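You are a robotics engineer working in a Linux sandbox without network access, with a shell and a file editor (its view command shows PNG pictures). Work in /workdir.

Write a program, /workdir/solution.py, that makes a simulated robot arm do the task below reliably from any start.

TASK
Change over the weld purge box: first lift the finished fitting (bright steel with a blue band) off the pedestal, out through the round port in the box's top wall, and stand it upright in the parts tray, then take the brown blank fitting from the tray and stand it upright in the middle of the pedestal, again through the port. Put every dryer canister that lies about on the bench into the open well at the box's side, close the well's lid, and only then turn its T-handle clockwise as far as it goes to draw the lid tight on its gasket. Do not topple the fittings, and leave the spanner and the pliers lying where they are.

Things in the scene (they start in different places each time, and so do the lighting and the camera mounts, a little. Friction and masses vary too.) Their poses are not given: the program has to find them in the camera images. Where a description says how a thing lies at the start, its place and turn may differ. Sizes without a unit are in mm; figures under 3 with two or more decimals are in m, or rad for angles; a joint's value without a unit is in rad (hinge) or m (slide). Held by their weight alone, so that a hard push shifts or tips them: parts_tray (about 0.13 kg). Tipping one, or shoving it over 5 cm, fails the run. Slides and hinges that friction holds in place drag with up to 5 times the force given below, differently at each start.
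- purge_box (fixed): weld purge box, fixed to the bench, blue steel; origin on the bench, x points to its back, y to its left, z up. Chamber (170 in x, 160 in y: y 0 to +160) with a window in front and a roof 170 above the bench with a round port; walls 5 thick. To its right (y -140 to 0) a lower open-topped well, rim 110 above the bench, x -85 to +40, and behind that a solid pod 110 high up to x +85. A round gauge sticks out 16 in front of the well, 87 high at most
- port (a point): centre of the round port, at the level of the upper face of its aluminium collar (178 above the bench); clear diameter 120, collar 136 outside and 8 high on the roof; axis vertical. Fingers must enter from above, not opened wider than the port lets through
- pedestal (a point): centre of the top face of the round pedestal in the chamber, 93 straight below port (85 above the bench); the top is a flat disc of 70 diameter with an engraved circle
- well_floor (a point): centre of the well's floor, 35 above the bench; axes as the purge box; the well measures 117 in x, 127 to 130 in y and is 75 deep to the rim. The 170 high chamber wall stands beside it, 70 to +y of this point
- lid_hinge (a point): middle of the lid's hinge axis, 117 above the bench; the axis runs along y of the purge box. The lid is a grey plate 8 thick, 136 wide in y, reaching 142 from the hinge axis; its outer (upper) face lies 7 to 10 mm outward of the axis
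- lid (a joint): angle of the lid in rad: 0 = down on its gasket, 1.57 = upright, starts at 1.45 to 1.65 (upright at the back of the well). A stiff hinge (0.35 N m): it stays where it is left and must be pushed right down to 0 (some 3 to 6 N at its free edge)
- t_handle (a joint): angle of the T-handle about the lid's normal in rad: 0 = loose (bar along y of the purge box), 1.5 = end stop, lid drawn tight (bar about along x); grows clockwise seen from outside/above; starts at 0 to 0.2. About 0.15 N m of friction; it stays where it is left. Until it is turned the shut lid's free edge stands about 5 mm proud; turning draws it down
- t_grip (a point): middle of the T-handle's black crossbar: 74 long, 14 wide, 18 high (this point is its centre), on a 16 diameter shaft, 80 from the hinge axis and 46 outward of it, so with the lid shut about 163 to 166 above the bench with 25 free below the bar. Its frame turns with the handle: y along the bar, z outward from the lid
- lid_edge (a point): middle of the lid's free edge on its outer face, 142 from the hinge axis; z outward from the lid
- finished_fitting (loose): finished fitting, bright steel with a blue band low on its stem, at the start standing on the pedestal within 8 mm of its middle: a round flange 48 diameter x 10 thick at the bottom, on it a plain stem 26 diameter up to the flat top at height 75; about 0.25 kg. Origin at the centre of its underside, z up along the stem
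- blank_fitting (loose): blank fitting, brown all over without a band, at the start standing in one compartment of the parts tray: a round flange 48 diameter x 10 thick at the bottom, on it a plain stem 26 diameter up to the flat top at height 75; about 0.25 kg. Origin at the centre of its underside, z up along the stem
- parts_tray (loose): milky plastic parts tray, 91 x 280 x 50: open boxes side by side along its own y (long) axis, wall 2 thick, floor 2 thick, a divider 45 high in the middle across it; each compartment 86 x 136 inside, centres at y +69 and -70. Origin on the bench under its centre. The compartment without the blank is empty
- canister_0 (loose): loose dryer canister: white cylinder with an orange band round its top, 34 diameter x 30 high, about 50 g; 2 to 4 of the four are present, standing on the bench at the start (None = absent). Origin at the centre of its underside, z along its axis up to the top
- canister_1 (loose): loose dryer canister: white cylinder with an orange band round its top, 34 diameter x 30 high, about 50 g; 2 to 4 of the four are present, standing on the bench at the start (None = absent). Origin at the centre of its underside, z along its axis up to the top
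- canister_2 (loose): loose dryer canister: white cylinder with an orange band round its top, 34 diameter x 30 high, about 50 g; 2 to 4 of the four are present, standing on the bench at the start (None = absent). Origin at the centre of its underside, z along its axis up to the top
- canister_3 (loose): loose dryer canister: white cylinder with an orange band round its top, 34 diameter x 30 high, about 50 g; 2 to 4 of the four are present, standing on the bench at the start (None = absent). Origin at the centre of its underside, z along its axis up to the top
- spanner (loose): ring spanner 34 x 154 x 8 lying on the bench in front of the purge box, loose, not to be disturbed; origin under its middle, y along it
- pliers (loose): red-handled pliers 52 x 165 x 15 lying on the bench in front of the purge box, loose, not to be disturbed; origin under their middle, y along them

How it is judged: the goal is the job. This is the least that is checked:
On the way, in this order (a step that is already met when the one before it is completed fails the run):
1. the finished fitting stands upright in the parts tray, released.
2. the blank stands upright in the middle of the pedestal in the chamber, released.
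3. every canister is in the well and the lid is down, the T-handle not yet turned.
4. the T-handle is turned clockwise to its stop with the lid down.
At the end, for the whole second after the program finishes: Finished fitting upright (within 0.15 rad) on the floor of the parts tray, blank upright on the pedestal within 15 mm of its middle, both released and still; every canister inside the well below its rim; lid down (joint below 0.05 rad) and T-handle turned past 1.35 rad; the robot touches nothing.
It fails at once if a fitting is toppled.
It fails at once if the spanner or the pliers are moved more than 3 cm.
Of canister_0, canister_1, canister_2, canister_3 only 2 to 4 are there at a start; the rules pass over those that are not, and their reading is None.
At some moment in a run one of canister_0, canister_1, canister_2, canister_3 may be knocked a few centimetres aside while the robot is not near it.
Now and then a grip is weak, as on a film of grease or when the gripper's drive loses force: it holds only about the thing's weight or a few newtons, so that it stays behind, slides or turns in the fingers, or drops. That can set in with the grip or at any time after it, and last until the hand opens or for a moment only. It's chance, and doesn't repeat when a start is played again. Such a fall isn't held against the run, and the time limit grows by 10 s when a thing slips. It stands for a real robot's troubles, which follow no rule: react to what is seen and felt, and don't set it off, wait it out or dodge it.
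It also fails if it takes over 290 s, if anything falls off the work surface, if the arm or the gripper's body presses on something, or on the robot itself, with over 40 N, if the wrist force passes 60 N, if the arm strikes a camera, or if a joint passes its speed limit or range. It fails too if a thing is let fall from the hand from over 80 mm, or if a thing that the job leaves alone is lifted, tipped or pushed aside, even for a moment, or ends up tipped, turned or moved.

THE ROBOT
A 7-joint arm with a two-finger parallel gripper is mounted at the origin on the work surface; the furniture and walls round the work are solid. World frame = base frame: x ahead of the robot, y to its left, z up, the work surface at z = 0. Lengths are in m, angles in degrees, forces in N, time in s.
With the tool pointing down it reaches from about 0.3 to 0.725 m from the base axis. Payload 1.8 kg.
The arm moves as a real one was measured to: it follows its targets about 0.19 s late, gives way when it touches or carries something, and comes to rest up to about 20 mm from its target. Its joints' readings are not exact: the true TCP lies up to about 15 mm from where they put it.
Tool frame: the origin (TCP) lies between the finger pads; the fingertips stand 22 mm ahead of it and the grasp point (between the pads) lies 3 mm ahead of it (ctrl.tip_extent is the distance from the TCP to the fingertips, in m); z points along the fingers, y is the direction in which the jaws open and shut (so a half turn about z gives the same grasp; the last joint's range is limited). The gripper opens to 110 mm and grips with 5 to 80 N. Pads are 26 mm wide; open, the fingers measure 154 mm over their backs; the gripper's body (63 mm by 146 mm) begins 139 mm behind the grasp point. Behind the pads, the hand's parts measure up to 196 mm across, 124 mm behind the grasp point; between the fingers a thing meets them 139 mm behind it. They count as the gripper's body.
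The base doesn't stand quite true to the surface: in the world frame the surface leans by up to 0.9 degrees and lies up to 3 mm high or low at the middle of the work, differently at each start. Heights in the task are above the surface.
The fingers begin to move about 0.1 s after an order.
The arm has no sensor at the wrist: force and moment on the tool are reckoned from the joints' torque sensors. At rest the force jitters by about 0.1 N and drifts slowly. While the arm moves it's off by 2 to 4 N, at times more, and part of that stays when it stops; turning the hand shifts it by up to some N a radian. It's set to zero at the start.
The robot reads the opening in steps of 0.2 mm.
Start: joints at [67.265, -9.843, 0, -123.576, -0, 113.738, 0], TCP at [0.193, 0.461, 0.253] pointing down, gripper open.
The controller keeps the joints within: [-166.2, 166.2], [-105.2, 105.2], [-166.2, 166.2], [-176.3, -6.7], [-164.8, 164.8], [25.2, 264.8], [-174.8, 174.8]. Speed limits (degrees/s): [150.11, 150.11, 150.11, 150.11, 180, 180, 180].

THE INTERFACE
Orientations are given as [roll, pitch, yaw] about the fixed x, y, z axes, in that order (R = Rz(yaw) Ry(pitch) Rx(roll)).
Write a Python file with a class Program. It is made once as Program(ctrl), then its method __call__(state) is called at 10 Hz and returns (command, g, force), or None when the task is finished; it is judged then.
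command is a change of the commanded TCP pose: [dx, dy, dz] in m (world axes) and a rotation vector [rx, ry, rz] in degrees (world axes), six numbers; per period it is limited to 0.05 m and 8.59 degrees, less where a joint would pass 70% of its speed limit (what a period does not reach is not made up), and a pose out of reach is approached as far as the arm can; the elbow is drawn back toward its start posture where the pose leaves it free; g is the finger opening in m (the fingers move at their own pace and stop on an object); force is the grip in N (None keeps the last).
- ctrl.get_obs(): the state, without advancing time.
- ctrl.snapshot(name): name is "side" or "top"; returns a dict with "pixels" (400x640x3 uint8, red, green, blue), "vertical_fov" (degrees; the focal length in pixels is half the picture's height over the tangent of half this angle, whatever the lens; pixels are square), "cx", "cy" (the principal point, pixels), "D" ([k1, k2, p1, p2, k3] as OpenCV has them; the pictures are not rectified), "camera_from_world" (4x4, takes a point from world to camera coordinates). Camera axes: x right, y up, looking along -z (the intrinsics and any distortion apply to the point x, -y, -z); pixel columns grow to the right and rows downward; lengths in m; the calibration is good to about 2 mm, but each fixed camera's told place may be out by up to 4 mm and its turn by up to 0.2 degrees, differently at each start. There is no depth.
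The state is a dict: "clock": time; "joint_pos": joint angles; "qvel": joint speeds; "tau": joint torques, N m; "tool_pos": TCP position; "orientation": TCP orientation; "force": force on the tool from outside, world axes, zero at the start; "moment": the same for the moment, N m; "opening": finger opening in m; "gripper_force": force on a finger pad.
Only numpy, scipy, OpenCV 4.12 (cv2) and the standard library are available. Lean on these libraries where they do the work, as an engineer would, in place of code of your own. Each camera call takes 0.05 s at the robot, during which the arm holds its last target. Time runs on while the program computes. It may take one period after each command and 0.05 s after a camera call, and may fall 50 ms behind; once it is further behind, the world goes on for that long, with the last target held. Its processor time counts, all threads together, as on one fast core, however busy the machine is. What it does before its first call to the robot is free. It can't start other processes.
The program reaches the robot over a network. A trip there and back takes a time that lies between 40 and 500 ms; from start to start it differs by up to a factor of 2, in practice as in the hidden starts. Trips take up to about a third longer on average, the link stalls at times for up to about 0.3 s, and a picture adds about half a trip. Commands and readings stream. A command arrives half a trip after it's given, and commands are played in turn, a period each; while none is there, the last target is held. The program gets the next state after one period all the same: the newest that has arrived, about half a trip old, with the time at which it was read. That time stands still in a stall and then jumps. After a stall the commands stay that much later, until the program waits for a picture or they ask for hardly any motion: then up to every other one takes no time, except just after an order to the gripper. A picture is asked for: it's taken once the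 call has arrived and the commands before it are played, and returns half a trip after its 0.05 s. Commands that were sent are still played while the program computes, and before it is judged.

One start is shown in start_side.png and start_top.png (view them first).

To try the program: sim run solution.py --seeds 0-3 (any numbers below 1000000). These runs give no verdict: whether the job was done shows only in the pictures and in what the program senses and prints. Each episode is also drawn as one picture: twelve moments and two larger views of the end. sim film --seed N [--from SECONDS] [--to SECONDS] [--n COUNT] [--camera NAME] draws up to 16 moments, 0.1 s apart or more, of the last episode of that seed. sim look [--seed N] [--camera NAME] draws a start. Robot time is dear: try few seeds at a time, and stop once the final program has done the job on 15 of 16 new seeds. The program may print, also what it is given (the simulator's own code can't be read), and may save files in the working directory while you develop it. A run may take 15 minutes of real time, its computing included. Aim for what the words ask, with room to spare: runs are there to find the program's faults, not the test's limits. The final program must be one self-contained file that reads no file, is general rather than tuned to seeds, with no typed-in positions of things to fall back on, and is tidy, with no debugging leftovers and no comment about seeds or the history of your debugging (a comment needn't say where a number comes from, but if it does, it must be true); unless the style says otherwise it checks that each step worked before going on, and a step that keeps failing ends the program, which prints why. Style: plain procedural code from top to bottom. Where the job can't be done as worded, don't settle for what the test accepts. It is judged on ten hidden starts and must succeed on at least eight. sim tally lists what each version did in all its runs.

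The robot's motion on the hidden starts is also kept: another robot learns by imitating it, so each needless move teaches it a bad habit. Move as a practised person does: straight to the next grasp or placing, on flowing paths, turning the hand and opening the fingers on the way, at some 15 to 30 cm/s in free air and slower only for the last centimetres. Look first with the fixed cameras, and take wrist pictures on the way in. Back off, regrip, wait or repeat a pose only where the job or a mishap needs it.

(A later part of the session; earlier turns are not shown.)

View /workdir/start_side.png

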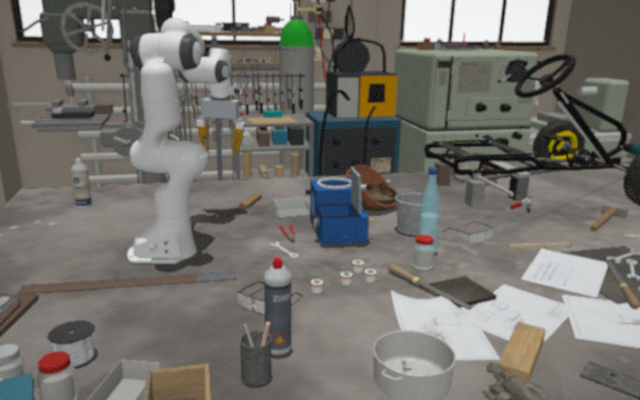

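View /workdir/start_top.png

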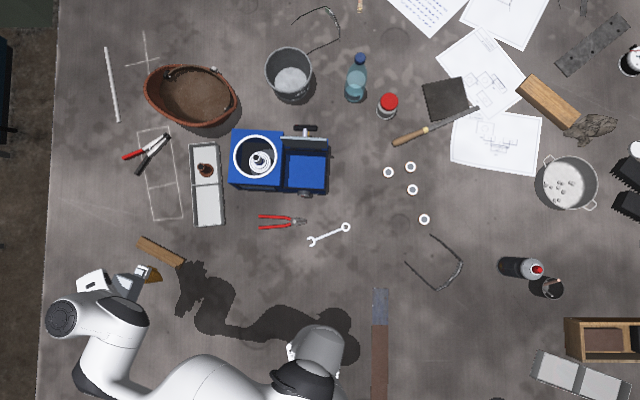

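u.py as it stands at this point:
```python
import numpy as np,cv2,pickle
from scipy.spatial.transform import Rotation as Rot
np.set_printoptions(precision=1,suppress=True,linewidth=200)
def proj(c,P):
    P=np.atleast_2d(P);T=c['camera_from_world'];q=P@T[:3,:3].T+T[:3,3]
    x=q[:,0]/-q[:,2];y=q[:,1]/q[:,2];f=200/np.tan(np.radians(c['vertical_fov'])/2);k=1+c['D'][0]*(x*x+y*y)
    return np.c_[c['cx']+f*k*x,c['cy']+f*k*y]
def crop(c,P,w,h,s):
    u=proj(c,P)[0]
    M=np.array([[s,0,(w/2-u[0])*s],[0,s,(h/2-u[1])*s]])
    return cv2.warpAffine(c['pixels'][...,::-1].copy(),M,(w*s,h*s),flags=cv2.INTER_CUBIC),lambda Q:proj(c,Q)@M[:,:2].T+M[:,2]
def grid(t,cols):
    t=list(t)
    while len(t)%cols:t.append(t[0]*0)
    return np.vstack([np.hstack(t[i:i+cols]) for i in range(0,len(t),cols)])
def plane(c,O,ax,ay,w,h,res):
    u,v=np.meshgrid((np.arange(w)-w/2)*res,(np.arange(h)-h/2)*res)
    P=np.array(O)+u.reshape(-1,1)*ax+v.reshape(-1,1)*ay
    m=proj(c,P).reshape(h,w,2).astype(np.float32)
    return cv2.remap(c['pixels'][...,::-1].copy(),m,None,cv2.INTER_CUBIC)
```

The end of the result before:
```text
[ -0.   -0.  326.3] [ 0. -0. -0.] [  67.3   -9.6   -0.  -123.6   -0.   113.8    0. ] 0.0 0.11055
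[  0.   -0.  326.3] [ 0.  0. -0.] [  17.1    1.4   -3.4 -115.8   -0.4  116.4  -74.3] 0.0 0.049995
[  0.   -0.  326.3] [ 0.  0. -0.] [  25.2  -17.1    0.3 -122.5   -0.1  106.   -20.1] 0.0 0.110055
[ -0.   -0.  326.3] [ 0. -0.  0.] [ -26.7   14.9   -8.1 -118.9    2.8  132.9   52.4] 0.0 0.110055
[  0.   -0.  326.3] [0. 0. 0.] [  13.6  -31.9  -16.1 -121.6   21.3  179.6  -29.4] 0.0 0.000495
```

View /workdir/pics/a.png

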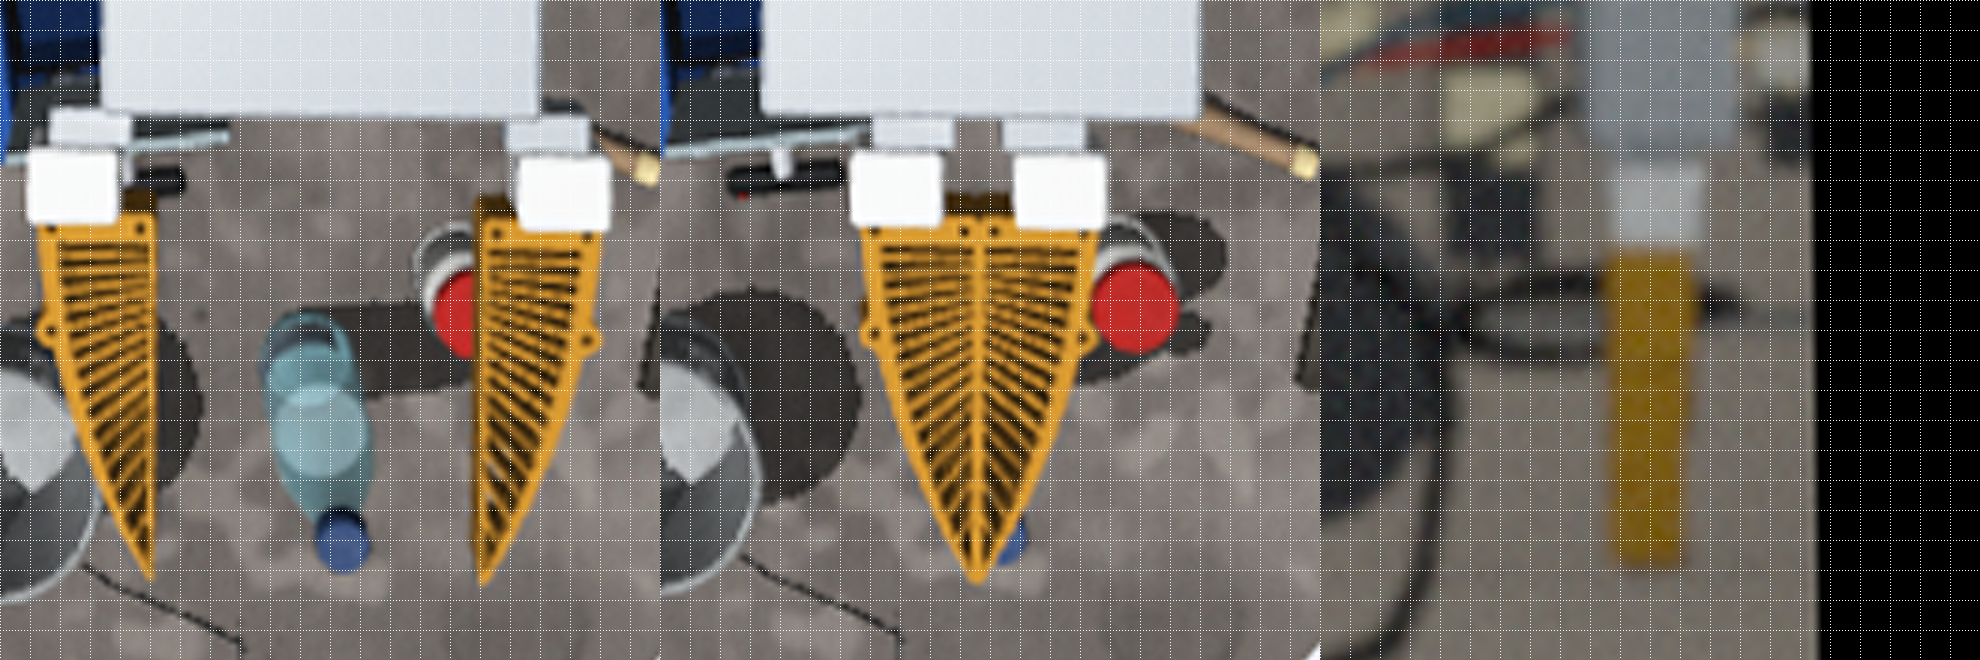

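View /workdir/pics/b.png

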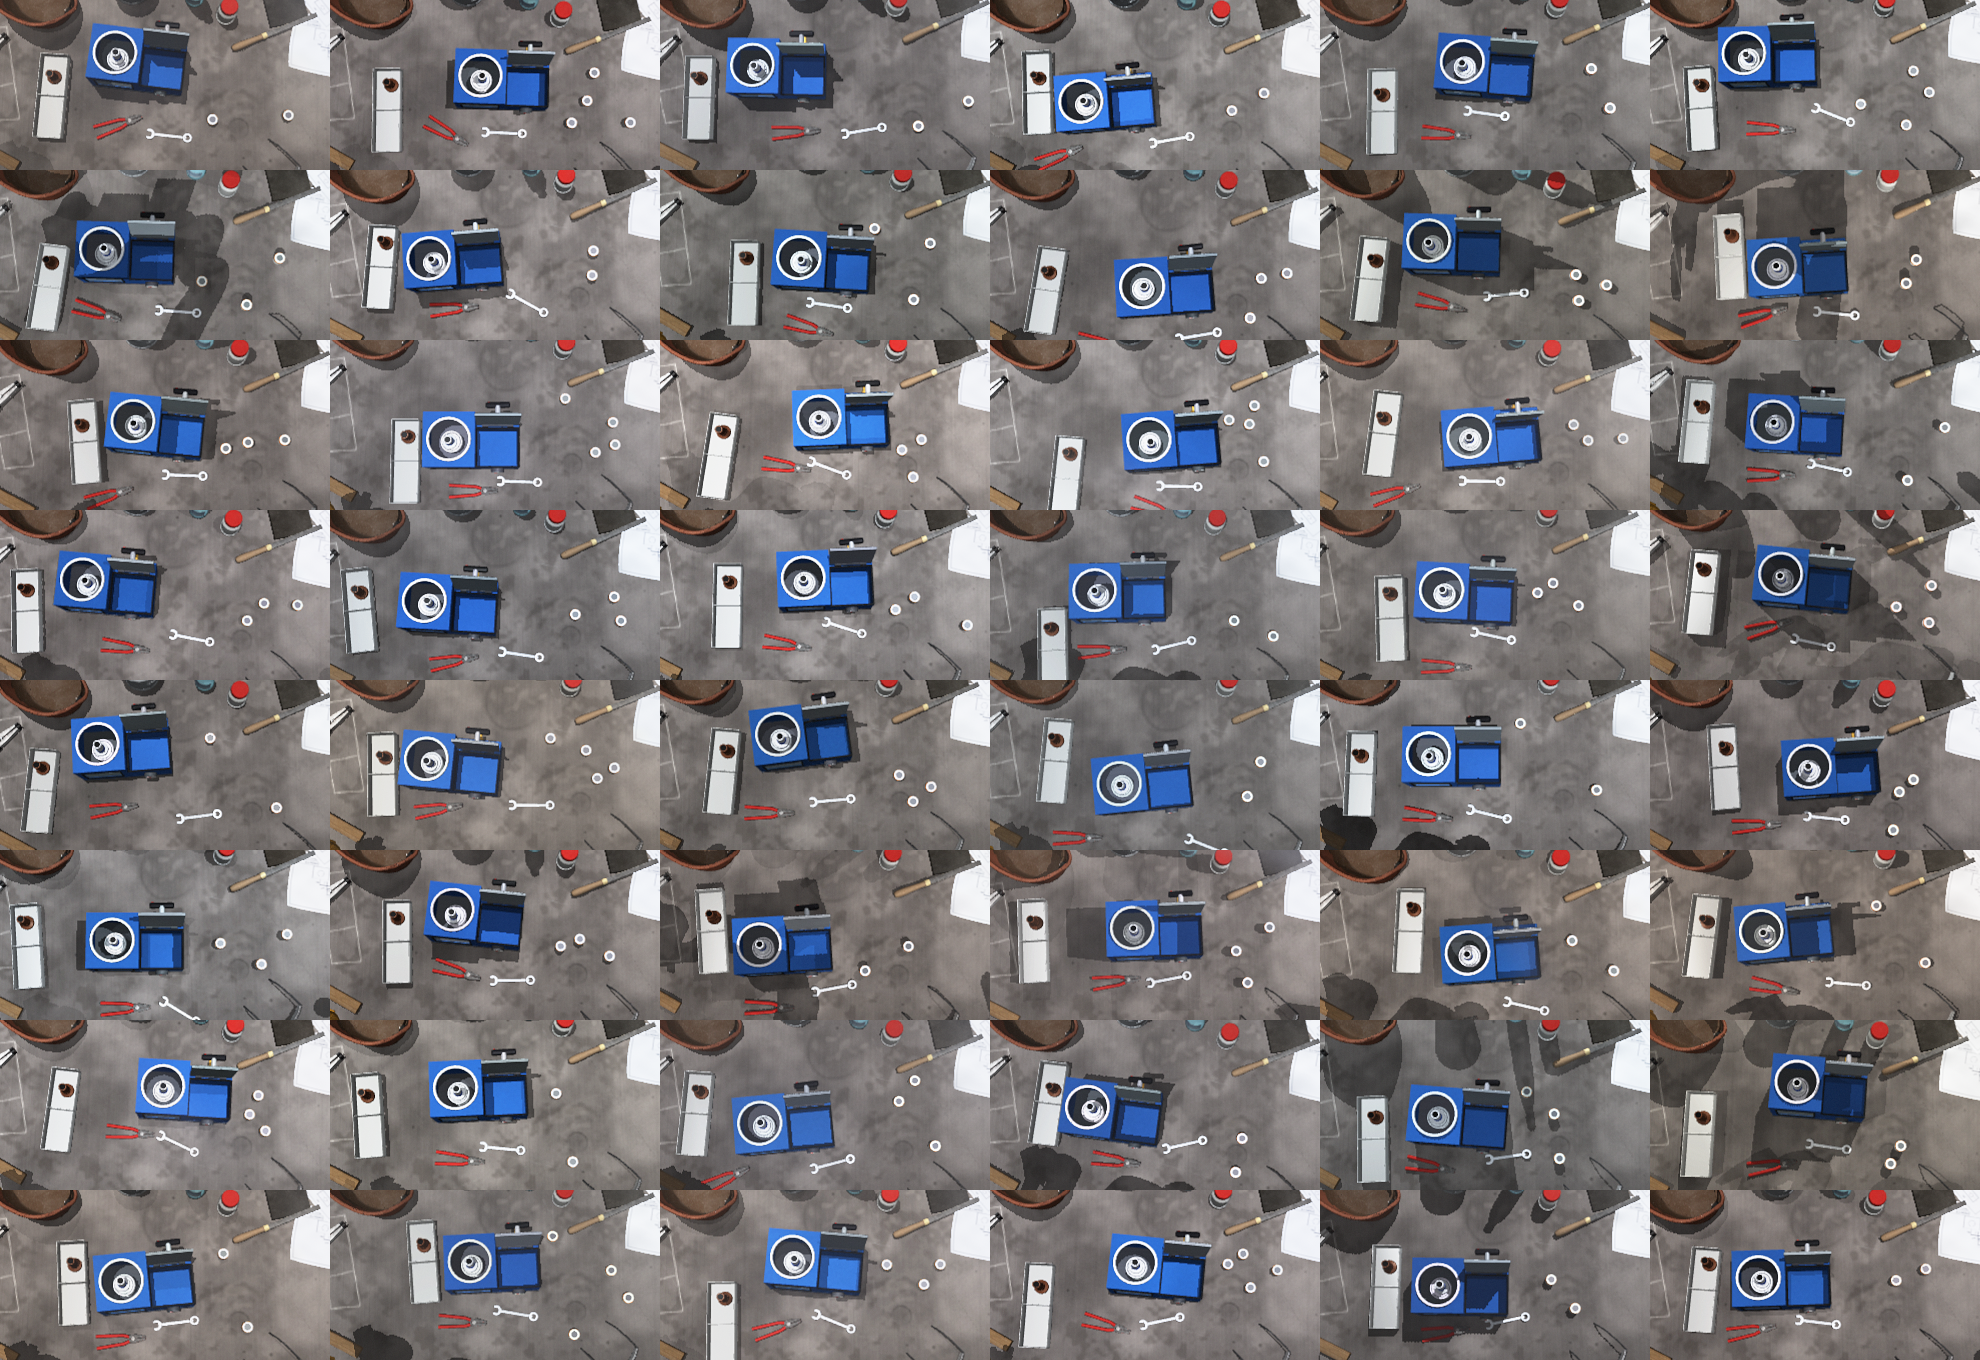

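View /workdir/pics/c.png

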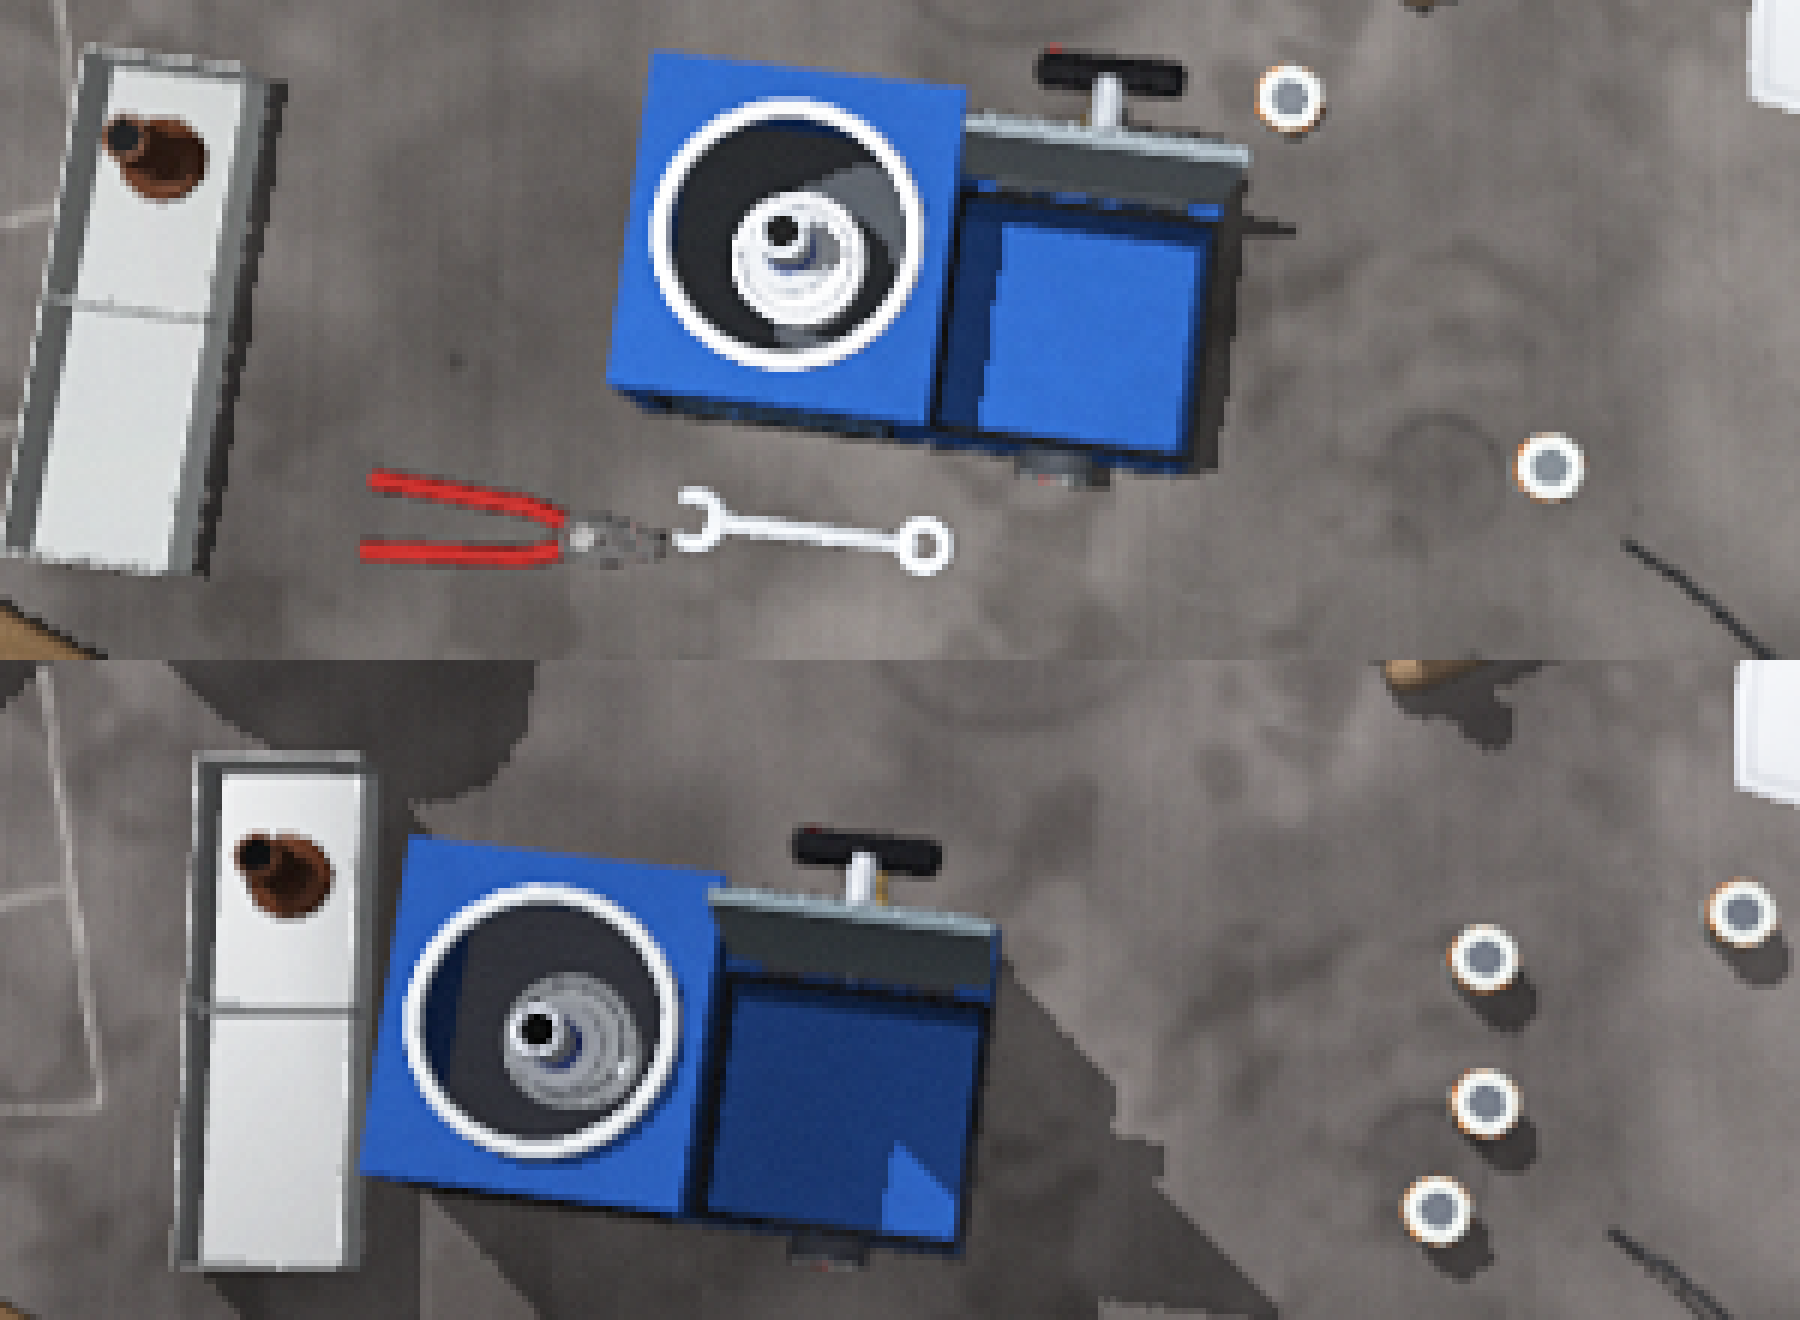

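```bash
cd /workdir; cat > p1.py <<'E'
"""Change over the weld purge box: swap the fittings, stow the canisters, shut and lock the lid.

Everything is planned in bench coordinates: x and y as the top camera sees them, z above the
bench. A Kalman filter over the joint offsets, the camera errors and the bench's lean, fed with
sightings of the fingers and the wrist, says where the hand is in those coordinates.
The job is a generator (change_over, at the bottom) that yields one command per period.
"""
from types import SimpleNamespace

import cv2
import numpy as np
from scipy.ndimage import uniform_filter1d
from scipy.spatial.transform import Rotation

cv2.setNumThreads(1)

PERIOD = 0.1
TRIES = 4

# Arm (modified Denavit-Hartenberg rows: a, d, alpha) and hand.
LINKS = [(0, 0.333, 0), (0, 0, -90), (0, 0.316, 90), (0.0825, 0, 90),
         (-0.0825, 0.384, -90), (0, 0, 90), (0.088, 0.3263, 90)]
TIP = 0.022
# Rows: distance behind the fingertip, the finger's thickness there, half its width.
FINGER = np.array([(0, 0.002, 0.0115), (0.02, 0.013, 0.012), (0.04, 0.022, 0.0125),
                   (0.06, 0.029, 0.013), (0.08, 0.036, 0.014), (0.118, 0.040, 0.015)])
CAP_BEHIND, CAP_RADIUS = 0.405, 0.036      # dark disc on top of the wrist, on the tool's axis

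# Purge box, in its own frame.
PORT = np.array([0, 0.080, 0.178])
PEDESTAL = np.array([0, 0.080, 0.085])
WELL = np.array([-0.0215, -0.070, 0.035])
HINGE = np.array([0.050, -0.070, 0.117])
ROOF, RIM = 0.170, 0.110

TRAY_FLOOR, TRAY_RIM = 0.002, 0.050
FITTING_HEIGHT, STEM = 0.075, 0.026
CAN_HEIGHT, CAN_WIDTH = 0.030, 0.034


class GiveUp(Exception):
    """A step cannot be done."""


# ---------------------------------------------------------------- geometry

def at(point, z):
    return np.array([point[0], point[1], z])


def apart(a, b):
    return np.hypot(a[0] - b[0], a[1] - b[1])


def turn_z(degrees):
    c, s = np.cos(np.radians(degrees)), np.sin(np.radians(degrees))
    return np.array([[c, -s, 0], [s, c, 0], [0, 0, 1]])


def from_frame(frame, points):
    """Bench coordinates of points given in a frame (x, y, yaw) that stands on the bench."""
    return np.asarray(points) @ turn_z(frame[2]).T + at(frame, 0)


def to_frame(frame, points):
    return (np.asarray(points) - at(frame, 0)) @ turn_z(frame[2])


def circle(centre, radius, count=32):
    angles = np.linspace(0, 2 * np.pi, count, endpoint=False)
    return centre + radius * np.c_[np.cos(angles), np.sin(angles), np.zeros(count)]


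def rectangle(x0, x1, y0, y1, z):
    return np.array([(x0, y0, z), (x1, y0, z), (x1, y1, z), (x0, y1, z)])


def forward_kinematics(joints):
    position, axes = np.zeros(3), np.eye(3)
    for (a, d, alpha), angle in zip(LINKS, joints):
        c, s = np.cos(np.radians(alpha)), np.sin(np.radians(alpha))
        position = position + a * axes[:, 0]
        axes = axes @ np.array([[1, 0, 0], [0, c, -s], [0, s, c]]) @ turn_z(angle)
        position = position + d * axes[:, 2]
    return position, axes


# ---------------------------------------------------------------- pictures

def take_picture(ctrl, name):
    shot = ctrl.snapshot(name)
    focal = shot["pixels"].shape[0] / 2 / np.tan(np.radians(shot["vertical_fov"]) / 2)
    pose = np.diag([1, -1, -1]) @ np.asarray(shot["camera_from_world"])[:3]
    red, green, blue = cv2.split(shot["pixels"].astype(np.float32))
    return SimpleNamespace(
        name=name, red=red, green=green, blue=blue, white=cv2.min(cv2.min(red, green), blue),
        K=np.array([[focal, 0, shot["cx"]], [0, focal, shot["cy"]], [0, 0, 1]]),
        D=np.asarray(shot["D"], float), R=pose[:, :3], eye=-pose[:, :3].T @ pose[:, 3])


def project(pic, points):
    local = (np.reshape(points, (-1, 3)) - pic.eye) @ pic.R.T
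    pixels = cv2.projectPoints(local, np.zeros(3), np.zeros(3), pic.K, pic.D)[0]
    return pixels.reshape(np.shape(points)[:-1] + (2,))


def unproject(pic, pixel, z):
    ray = np.r_[cv2.undistortPoints(np.array([[pixel]], float), pic.K, pic.D).ravel(), 1] @ pic.R
    return pic.eye + ray * (z - pic.eye[2]) / ray[2]


def shifted(pic, point, shift):
    """The point at the same height that is seen `shift` pixels from the given one."""
    return unproject(pic, project(pic, point) + shift, point[2])


def sample(channel, pixels):
    pixels = np.asarray(pixels, np.float32)
    values = cv2.remap(channel, pixels.reshape(-1, pixels.shape[-2], 2), None, cv2.INTER_CUBIC,
                       borderMode=cv2.BORDER_REPLICATE)
    return values.reshape(pixels.shape[:-1])


def outline(pic, points, count=48, sign=1):
    """Rows (pixel, outward normal) round a convex body's silhouette; sign -1 if it is dark."""
    hull = cv2.convexHull(project(pic, points).astype(np.float32))[:, 0]
    sides = np.roll(hull, -1, axis=0) - hull
    lengths = np.linalg.norm(sides, axis=1)
    ends = np.cumsum(lengths)
    along = (np.arange(count) + 0.5) / count * ends[-1]
    i = np.searchsorted(ends, along)
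    tangents = sides[i] / lengths[i, None]
    pixels = hull[i] + tangents * (along - ends[i] + lengths[i])[:, None]
    return np.c_[pixels, sign * tangents[:, 1], -sign * tangents[:, 0]]


def align(channel, edges, reach, contrast, steps=(1, 0.3, 0.1)):
    """The pixel shift that lays an outline best on the channel's edges, and a score up to 1."""
    best = np.zeros(2)
    for step in steps:
        span = np.arange(-round(reach / step), round(reach / step) + 1) * step
        shifts = best + np.stack(np.meshgrid(span, span), -1).reshape(-1, 2)
        pixels = edges[:, :2] + shifts[:, None]
        across = edges[:, 2:] * max(step, 1)
        rise = sample(channel, pixels - across) - sample(channel, pixels + across)
        scores = (rise / (np.abs(rise) + contrast)).mean(axis=1)
        best, reach = shifts[scores.argmax()], step
    return best, scores.max()


def blobs(mask, closing):
    """Labels, statistics and centres of a mask's blobs; blob i has the label i + 1."""
    kernel = np.ones((closing, closing), np.uint8)
    mask = cv2.morphologyEx(mask.astype(np.uint8), cv2.MORPH_CLOSE, kernel)
    _, labels, stats, centres = cv2.connectedComponentsWithStats(mask)
    return labels, stats[1:], centres[1:]


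def within_reach(point):
    return point[0] > 0 and 0.27 < apart(point, (0, 0)) < 0.78


# ---------------------------------------------------------------- finding things

def collar_outline(pic, port):
    return np.r_[outline(pic, circle(port, 0.068), 40), outline(pic, circle(port, 0.060), 40, -1)]


def find_box(top):
    """The box's frame: its place from the port's collar, its yaw from the blue edges."""
    blueness = (top.blue - top.red) / (top.blue + top.red + 20)
    _, stats, centres = blobs(blueness > 0.35, 9)
    if len(stats) == 0:
        raise GiveUp("the purge box is not in sight")
    port = unproject(top, centres[stats[:, cv2.CC_STAT_AREA].argmax()], PORT[2])
    for reach, steps in ((44, (2, 1)), (2, (1, 0.3, 0.1))):
        shift, score = align(top.white, collar_outline(top, port), reach, 100, steps)
        port = shifted(top, port, shift)
    if score < 0.25:
        raise GiveUp("the purge box's port is not in sight")

    def frame_at(yaw):
        return np.r_[(port - turn_z(yaw) @ PORT)[:2], yaw]

    def well_score(yaw):
        return sample(blueness, project(top, from_frame(frame_at(yaw), circle(WELL, 0.04)))).mean()

    def roof_score(yaw):
        roof = from_frame(frame_at(yaw), rectangle(-0.085, 0.085, 0, 0.160, ROOF))
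        return align(paint, outline(top, roof, 120), 1, 60, (0.5,))[1]

    paint = top.blue - top.red
    yaw = max(np.arange(-90, 91, 5), key=well_score)
    yaw = max(yaw + np.arange(-15, 16, 1.5), key=roof_score)
    return frame_at(max(yaw + np.arange(-1.2, 1.3, 0.2), key=roof_score))


def find_fitting(top, guess, reach, brown):
    """The foot of an upright fitting within `reach` pixels of a guess, by its dark bore, or None."""
    shade = cv2.log(top.red + 10)
    bore = guess + [0, 0, FITTING_HEIGHT]
    edges = outline(top, circle(bore, 0.009), 24, -1)
    if brown:
        edges = np.r_[edges, outline(top, circle(guess + [0, 0, 0.008], 0.024), 16, -1)]
    shift, score = align(shade, edges, reach, 0.8)
    trace('fitting', brown, score)
    return at(shifted(top, bore, shift), guess[2]) if score > 0.3 else None


def find_blank(top):
    """The blank: the small brown blob with the brightest surroundings, which are the tray's floor."""
    _, stats, centres = blobs((top.red > 1.35 * top.green) & (top.red > top.blue + 20), 3)
    areas = stats[:, cv2.CC_STAT_AREA]
    spots = [unproject(top, centre, 0.02) for centre in centres[(areas > 70) & (areas < 400)]]
    spots = [spot for spot in spots if within_reach(spot)]
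    spots.sort(key=lambda spot: np.median(sample(top.white, project(top, circle(spot, 0.036)))))
    blank = find_fitting(top, at(spots[-1], TRAY_FLOOR), 5, True) if spots else None
    if blank is None:
        raise GiveUp("the blank fitting is not in sight")
    return blank


def find_tray(top, blank):
    """The tray's frame, with x along it toward the blank's compartment."""
    shade = cv2.log(top.white + 10)

    def fit(centre, yaw, reach, steps):
        frame = np.r_[centre[:2], yaw]
        floor = from_frame(frame, rectangle(-0.138, 0.138, -0.043, 0.043, TRAY_FLOOR))
        rim = top.eye + (floor - top.eye) * (top.eye[2] - TRAY_FLOOR) / (top.eye[2] - TRAY_RIM)
        seen = cv2.intersectConvexConvex(np.float32(floor[:, :2] * 1000),
                                         np.float32(rim[:, :2] * 1000))[1][:, 0] / 1000
        edges = outline(top, [at(corner, TRAY_FLOOR) for corner in seen], 64)
        shift, score = align(shade, edges, reach, 0.4, steps)
        return score, np.r_[shifted(top, centre, shift)[:2], yaw]

    fits = [fit(blank - turn_z(yaw) @ [0.07, 0, 0], yaw, 12, (2,)) for yaw in range(-180, 180, 5)]
    _, tray = max(fits, key=lambda found: found[0])
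    fits = [fit(at(tray, TRAY_FLOOR), tray[2] + yaw, 3, (1, 0.3)) for yaw in range(-4, 5)]
    score, tray = max(fits, key=lambda found: found[0])
    trace('tray', score)
    if score < 0.2:
        raise GiveUp("the parts tray is not in sight")
    return tray


def find_canisters(top):
    """The feet of the canisters standing on the bench: lone white rings with a grey middle."""
    scale = top.K[0, 0] / (top.eye[2] - CAN_HEIGHT)
    radius = np.hypot(*np.mgrid[-37:38, -37:38]) / 5 / scale
    template = np.select([radius < 0.0095, radius < CAN_WIDTH / 2], [0.55, 1], 0.45)
    template = cv2.resize(np.float32(template), (15, 15), interpolation=cv2.INTER_AREA)
    match = cv2.matchTemplate(top.white, template, cv2.TM_CCOEFF_NORMED)
    peaks = (match > 0.5) & (match == cv2.dilate(match, np.ones((9, 9), np.uint8)))
    found = []
    for row, column in np.argwhere(peaks):
        lid = unproject(top, (column + 7, row + 7), CAN_HEIGHT)
        if not within_reach(lid):
            continue
        edges = np.r_[outline(top, circle(lid, CAN_WIDTH / 2), 24),
                      outline(top, circle(lid, 0.0095), 24, -1)]
        lid = shifted(top, lid, align(top.white, edges, 1, 80)[0])
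        middle, ring, near, far = sample(
            top.white, project(top, [circle(lid, r, 48) for r in (0.003, 0.013, 0.024, 0.036)]))
        bright = np.median(ring)
        grey_middle = 0.4 < middle.mean() / bright < 0.8
        whole_ring = np.mean(ring > 1.2 * middle.mean()) > 0.75
        stands_out = np.mean(ring > 1.2 * near) > 0.75
        has_handle = np.minimum(near, far).max() > 0.88 * bright
        tint = sample(top.red - top.blue, project(top, [circle(lid, r) for r in (0.003, 0.017, 0.024)]))
        trace('can', lid[:2]*1e3, 'ncc %.2f mid %.2f whole %.2f out %.2f handle %.2f'%(match[row,column], middle.mean()/bright, np.mean(ring > 1.2 * middle.mean()), np.mean(ring > 1.2 * near), np.minimum(near, far).max()/bright), 'tint', tint.mean(1), round(tint[1].max()), round(bright), grey_middle and whole_ring and stands_out and not has_handle)
        if grey_middle and whole_ring and stands_out and not has_handle:
            found.append(at(lid, 0))
    return found

E
cat > t1.py <<'E'
from u import *
import p1,glob,time
from p1 import *
LOG=[]
p1.trace=lambda *a:LOG.append((name,)+a)
class C:
    def __init__(s,d): s.d=d
    def snapshot(s,n): return s.d
D=[pickle.load(open(f'data/s{i}.pkl','rb'))['top0'] for i in range(14)]
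S=list(enumerate(D))+[(f[7:10],dict(D[1],pixels=cv2.imread(f)[...,::-1])) for f in sorted(glob.glob('looks/*'))]
T=[]
for name,d in S:
    t=time.process_time()
    top=take_picture(C(d),'top');box=find_box(top);fin=find_fitting(top,from_frame(box,PEDESTAL),5,False);bl=find_blank(top);tr=find_tray(top,bl);cans=find_canisters(top)
    t=time.process_time()-t
    print(name,'%.2f'%t,box*[1e3,1e3,1],(to_frame(box,fin)-PEDESTAL)[:2]*1e3,tr*[1e3,1e3,1],to_frame(tr,bl)[:2]*1e3,len(cans),[tuple((to_frame(box,c)[:2]*1e3).astype(int).tolist()) for c in cans])
    im=cv2.resize(d['pixels'][100:290,150:480,::-1],None,fx=1.5,fy=1.5)
    def dr(P): cv2.polylines(im,[(((project(top,P)-[150,100]+.5)*1.5-.5)*16).astype(np.int32)],True,(0,255,0),1,cv2.LINE_AA,4)
    dr(from_frame(box,rectangle(-.085,.085,0,.16,.17)));dr(from_frame(box,rectangle(-.085,.04,-.14,0,.11)));dr(from_frame(tr,rectangle(-.14,.14,-.045,.045,.05)))
    for f in(fin,bl):dr(circle(f+[0,0,.075],.013))
    for c in cans:dr(circle(c+[0,0,.03],.026))
    T.append(im)
cv2.imwrite('pics/a.png',grid(T[:24],4))
open('log1','w').write('\n'.join(' '.join(map(str,l)) for l in LOG))
for k in('fitting','tray'):print(k,sorted(round(float(l[-1]),2) for l in LOG if l[1]==k)[:8])
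E
python3 t1.py; grep ' can ' log1 | grep False | sort -k7 | awk 'NR%2==0' | head -70; echo;  grep ' can ' log1 | grep True | awk 'NR%5==0'
```

View /workdir/pics/a.png

```text
0 0.10 [506.5 -14.2  -6.6] [3.8 4.5] [491.3 436.3  -7. ] [90.1  6.8] 2 [(129, -175), (-58, -339)]
1 0.09 [506.7 123.    6.5] [-1.5 -0.1] [527.3 417.2   0. ] [59.8 -1.1] 4 [(42, -264), (-2, -377), (-94, -511), (-226, -401)]
2 0.10 [593.8  64.5  -5.4] [1.8 2. ] [484.8 393.7  -5. ] [64.4  0.5] 3 [(9, -383), (-68, -536), (-97, -315)]
3 0.12 [507.   81.4   1.7] [-3.1 -0.5] [436.6 349.5   1. ] [66.6 -0.2] 3 [(75, -437), (-56, -412), (-72, -487)]
4 0.11 [608.2  92.6  -5.8] [ 1.6 -0.8] [493.4 358.8  -1. ] [58.9  0. ] 4 [(51, -453), (-35, -382), (-117, -403), (-133, -512)]
5 0.11 [607.3 -28.6  -3.1] [-3.8 -1.1] [518.8 406.4  -4. ] [51.5 -0.4] 4 [(4, -206), (-16, -263), (-135, -228), (-384, 576)]
6 0.11 [573.7 -17.1  -1.4] [5.3 1.5] [526.4 273.5   5. ] [53.1 -7.2] 4 [(-7, -292), (-74, -491), (-138, -240), (-242, -338)]
7 0.10 [559.9  -0.9  -3.8] [-1.4  3.8] [554.1 273.6  -3. ] [73.4 -3.2] 4 [(32, -285), (30, -374), (-36, -289), (-127, -492)]
8 0.10 [587.3  97.    4.2] [ 4.  -0.9] [391.6 339.4  -3. ] [83.5 -4. ] 2 [(-36, -461), (-165, -569)]
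9 0.09 [528.7  69.4   3.9] [2.4 4.5] [501.9 372.5  -6. ] [58.  -6.4] 2 [(18, -422), (-154, -544)]
10 0.10 [595.   51.7  -4.6] [ 0.5 -2.8] [496.2 388.   -2. ] [61.7  1.1] 4 [(12, -258), (-137, -493), (-161, -383), (-387, 486)]
11 0.12 [442.9  97.   -6.3] [-3.2  4.1] [471.9 342.9   0. ] [80.1  4.8] 4 [(153, -546), (111, -406), (31, -414), (-29, -393)]
12 0.12 [499.9 156.4  -4.3] [-1.  -2.3] [492.2 434.6   1. ] [80.4 -6.5] 3 [(133, -521), (72, -454), (-31, -453)]
13 0.11 [570.8 -16.6  -3.2] [-3.5  4.7] [554.3 292.3   4. ] [73.9 -4.9] 2 [(1, -378), (-134, -120)]
100 0.10 [589.6  43.5  -7.7] [3.9 0.8] [484.5 348.8  -5. ] [69.8  3.3] 2 [(-116, -493), (-158, -245)]
101 0.10 [523.6 -62.   -3.5] [ 2.6 -4.4] [437.8 329.1  -1. ] [89.1 -5.1] 4 [(45, -291), (-48, -269), (-123, -220), (-114, -414)]

Traceback (most recent call last):
  File "/workdir/t1.py", line 14, in <module>
    top=take_picture(C(d),'top');box=find_box(top);fin=find_fitting(top,from_frame(box,PEDESTAL),5,False);bl=find_blank(top);tr=find_tray(top,bl);cans=find_canisters(top)
                                                                                                             ~~~~~~~~~~^^^^^
  File "/workdir/p1.py", line 219, in find_blank
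    raise GiveUp("the blank fitting is not in sight")
p1.GiveUp: the blank fitting is not in sight
grep: log1: No such file or directory
grep: log1: No such file or directory
```

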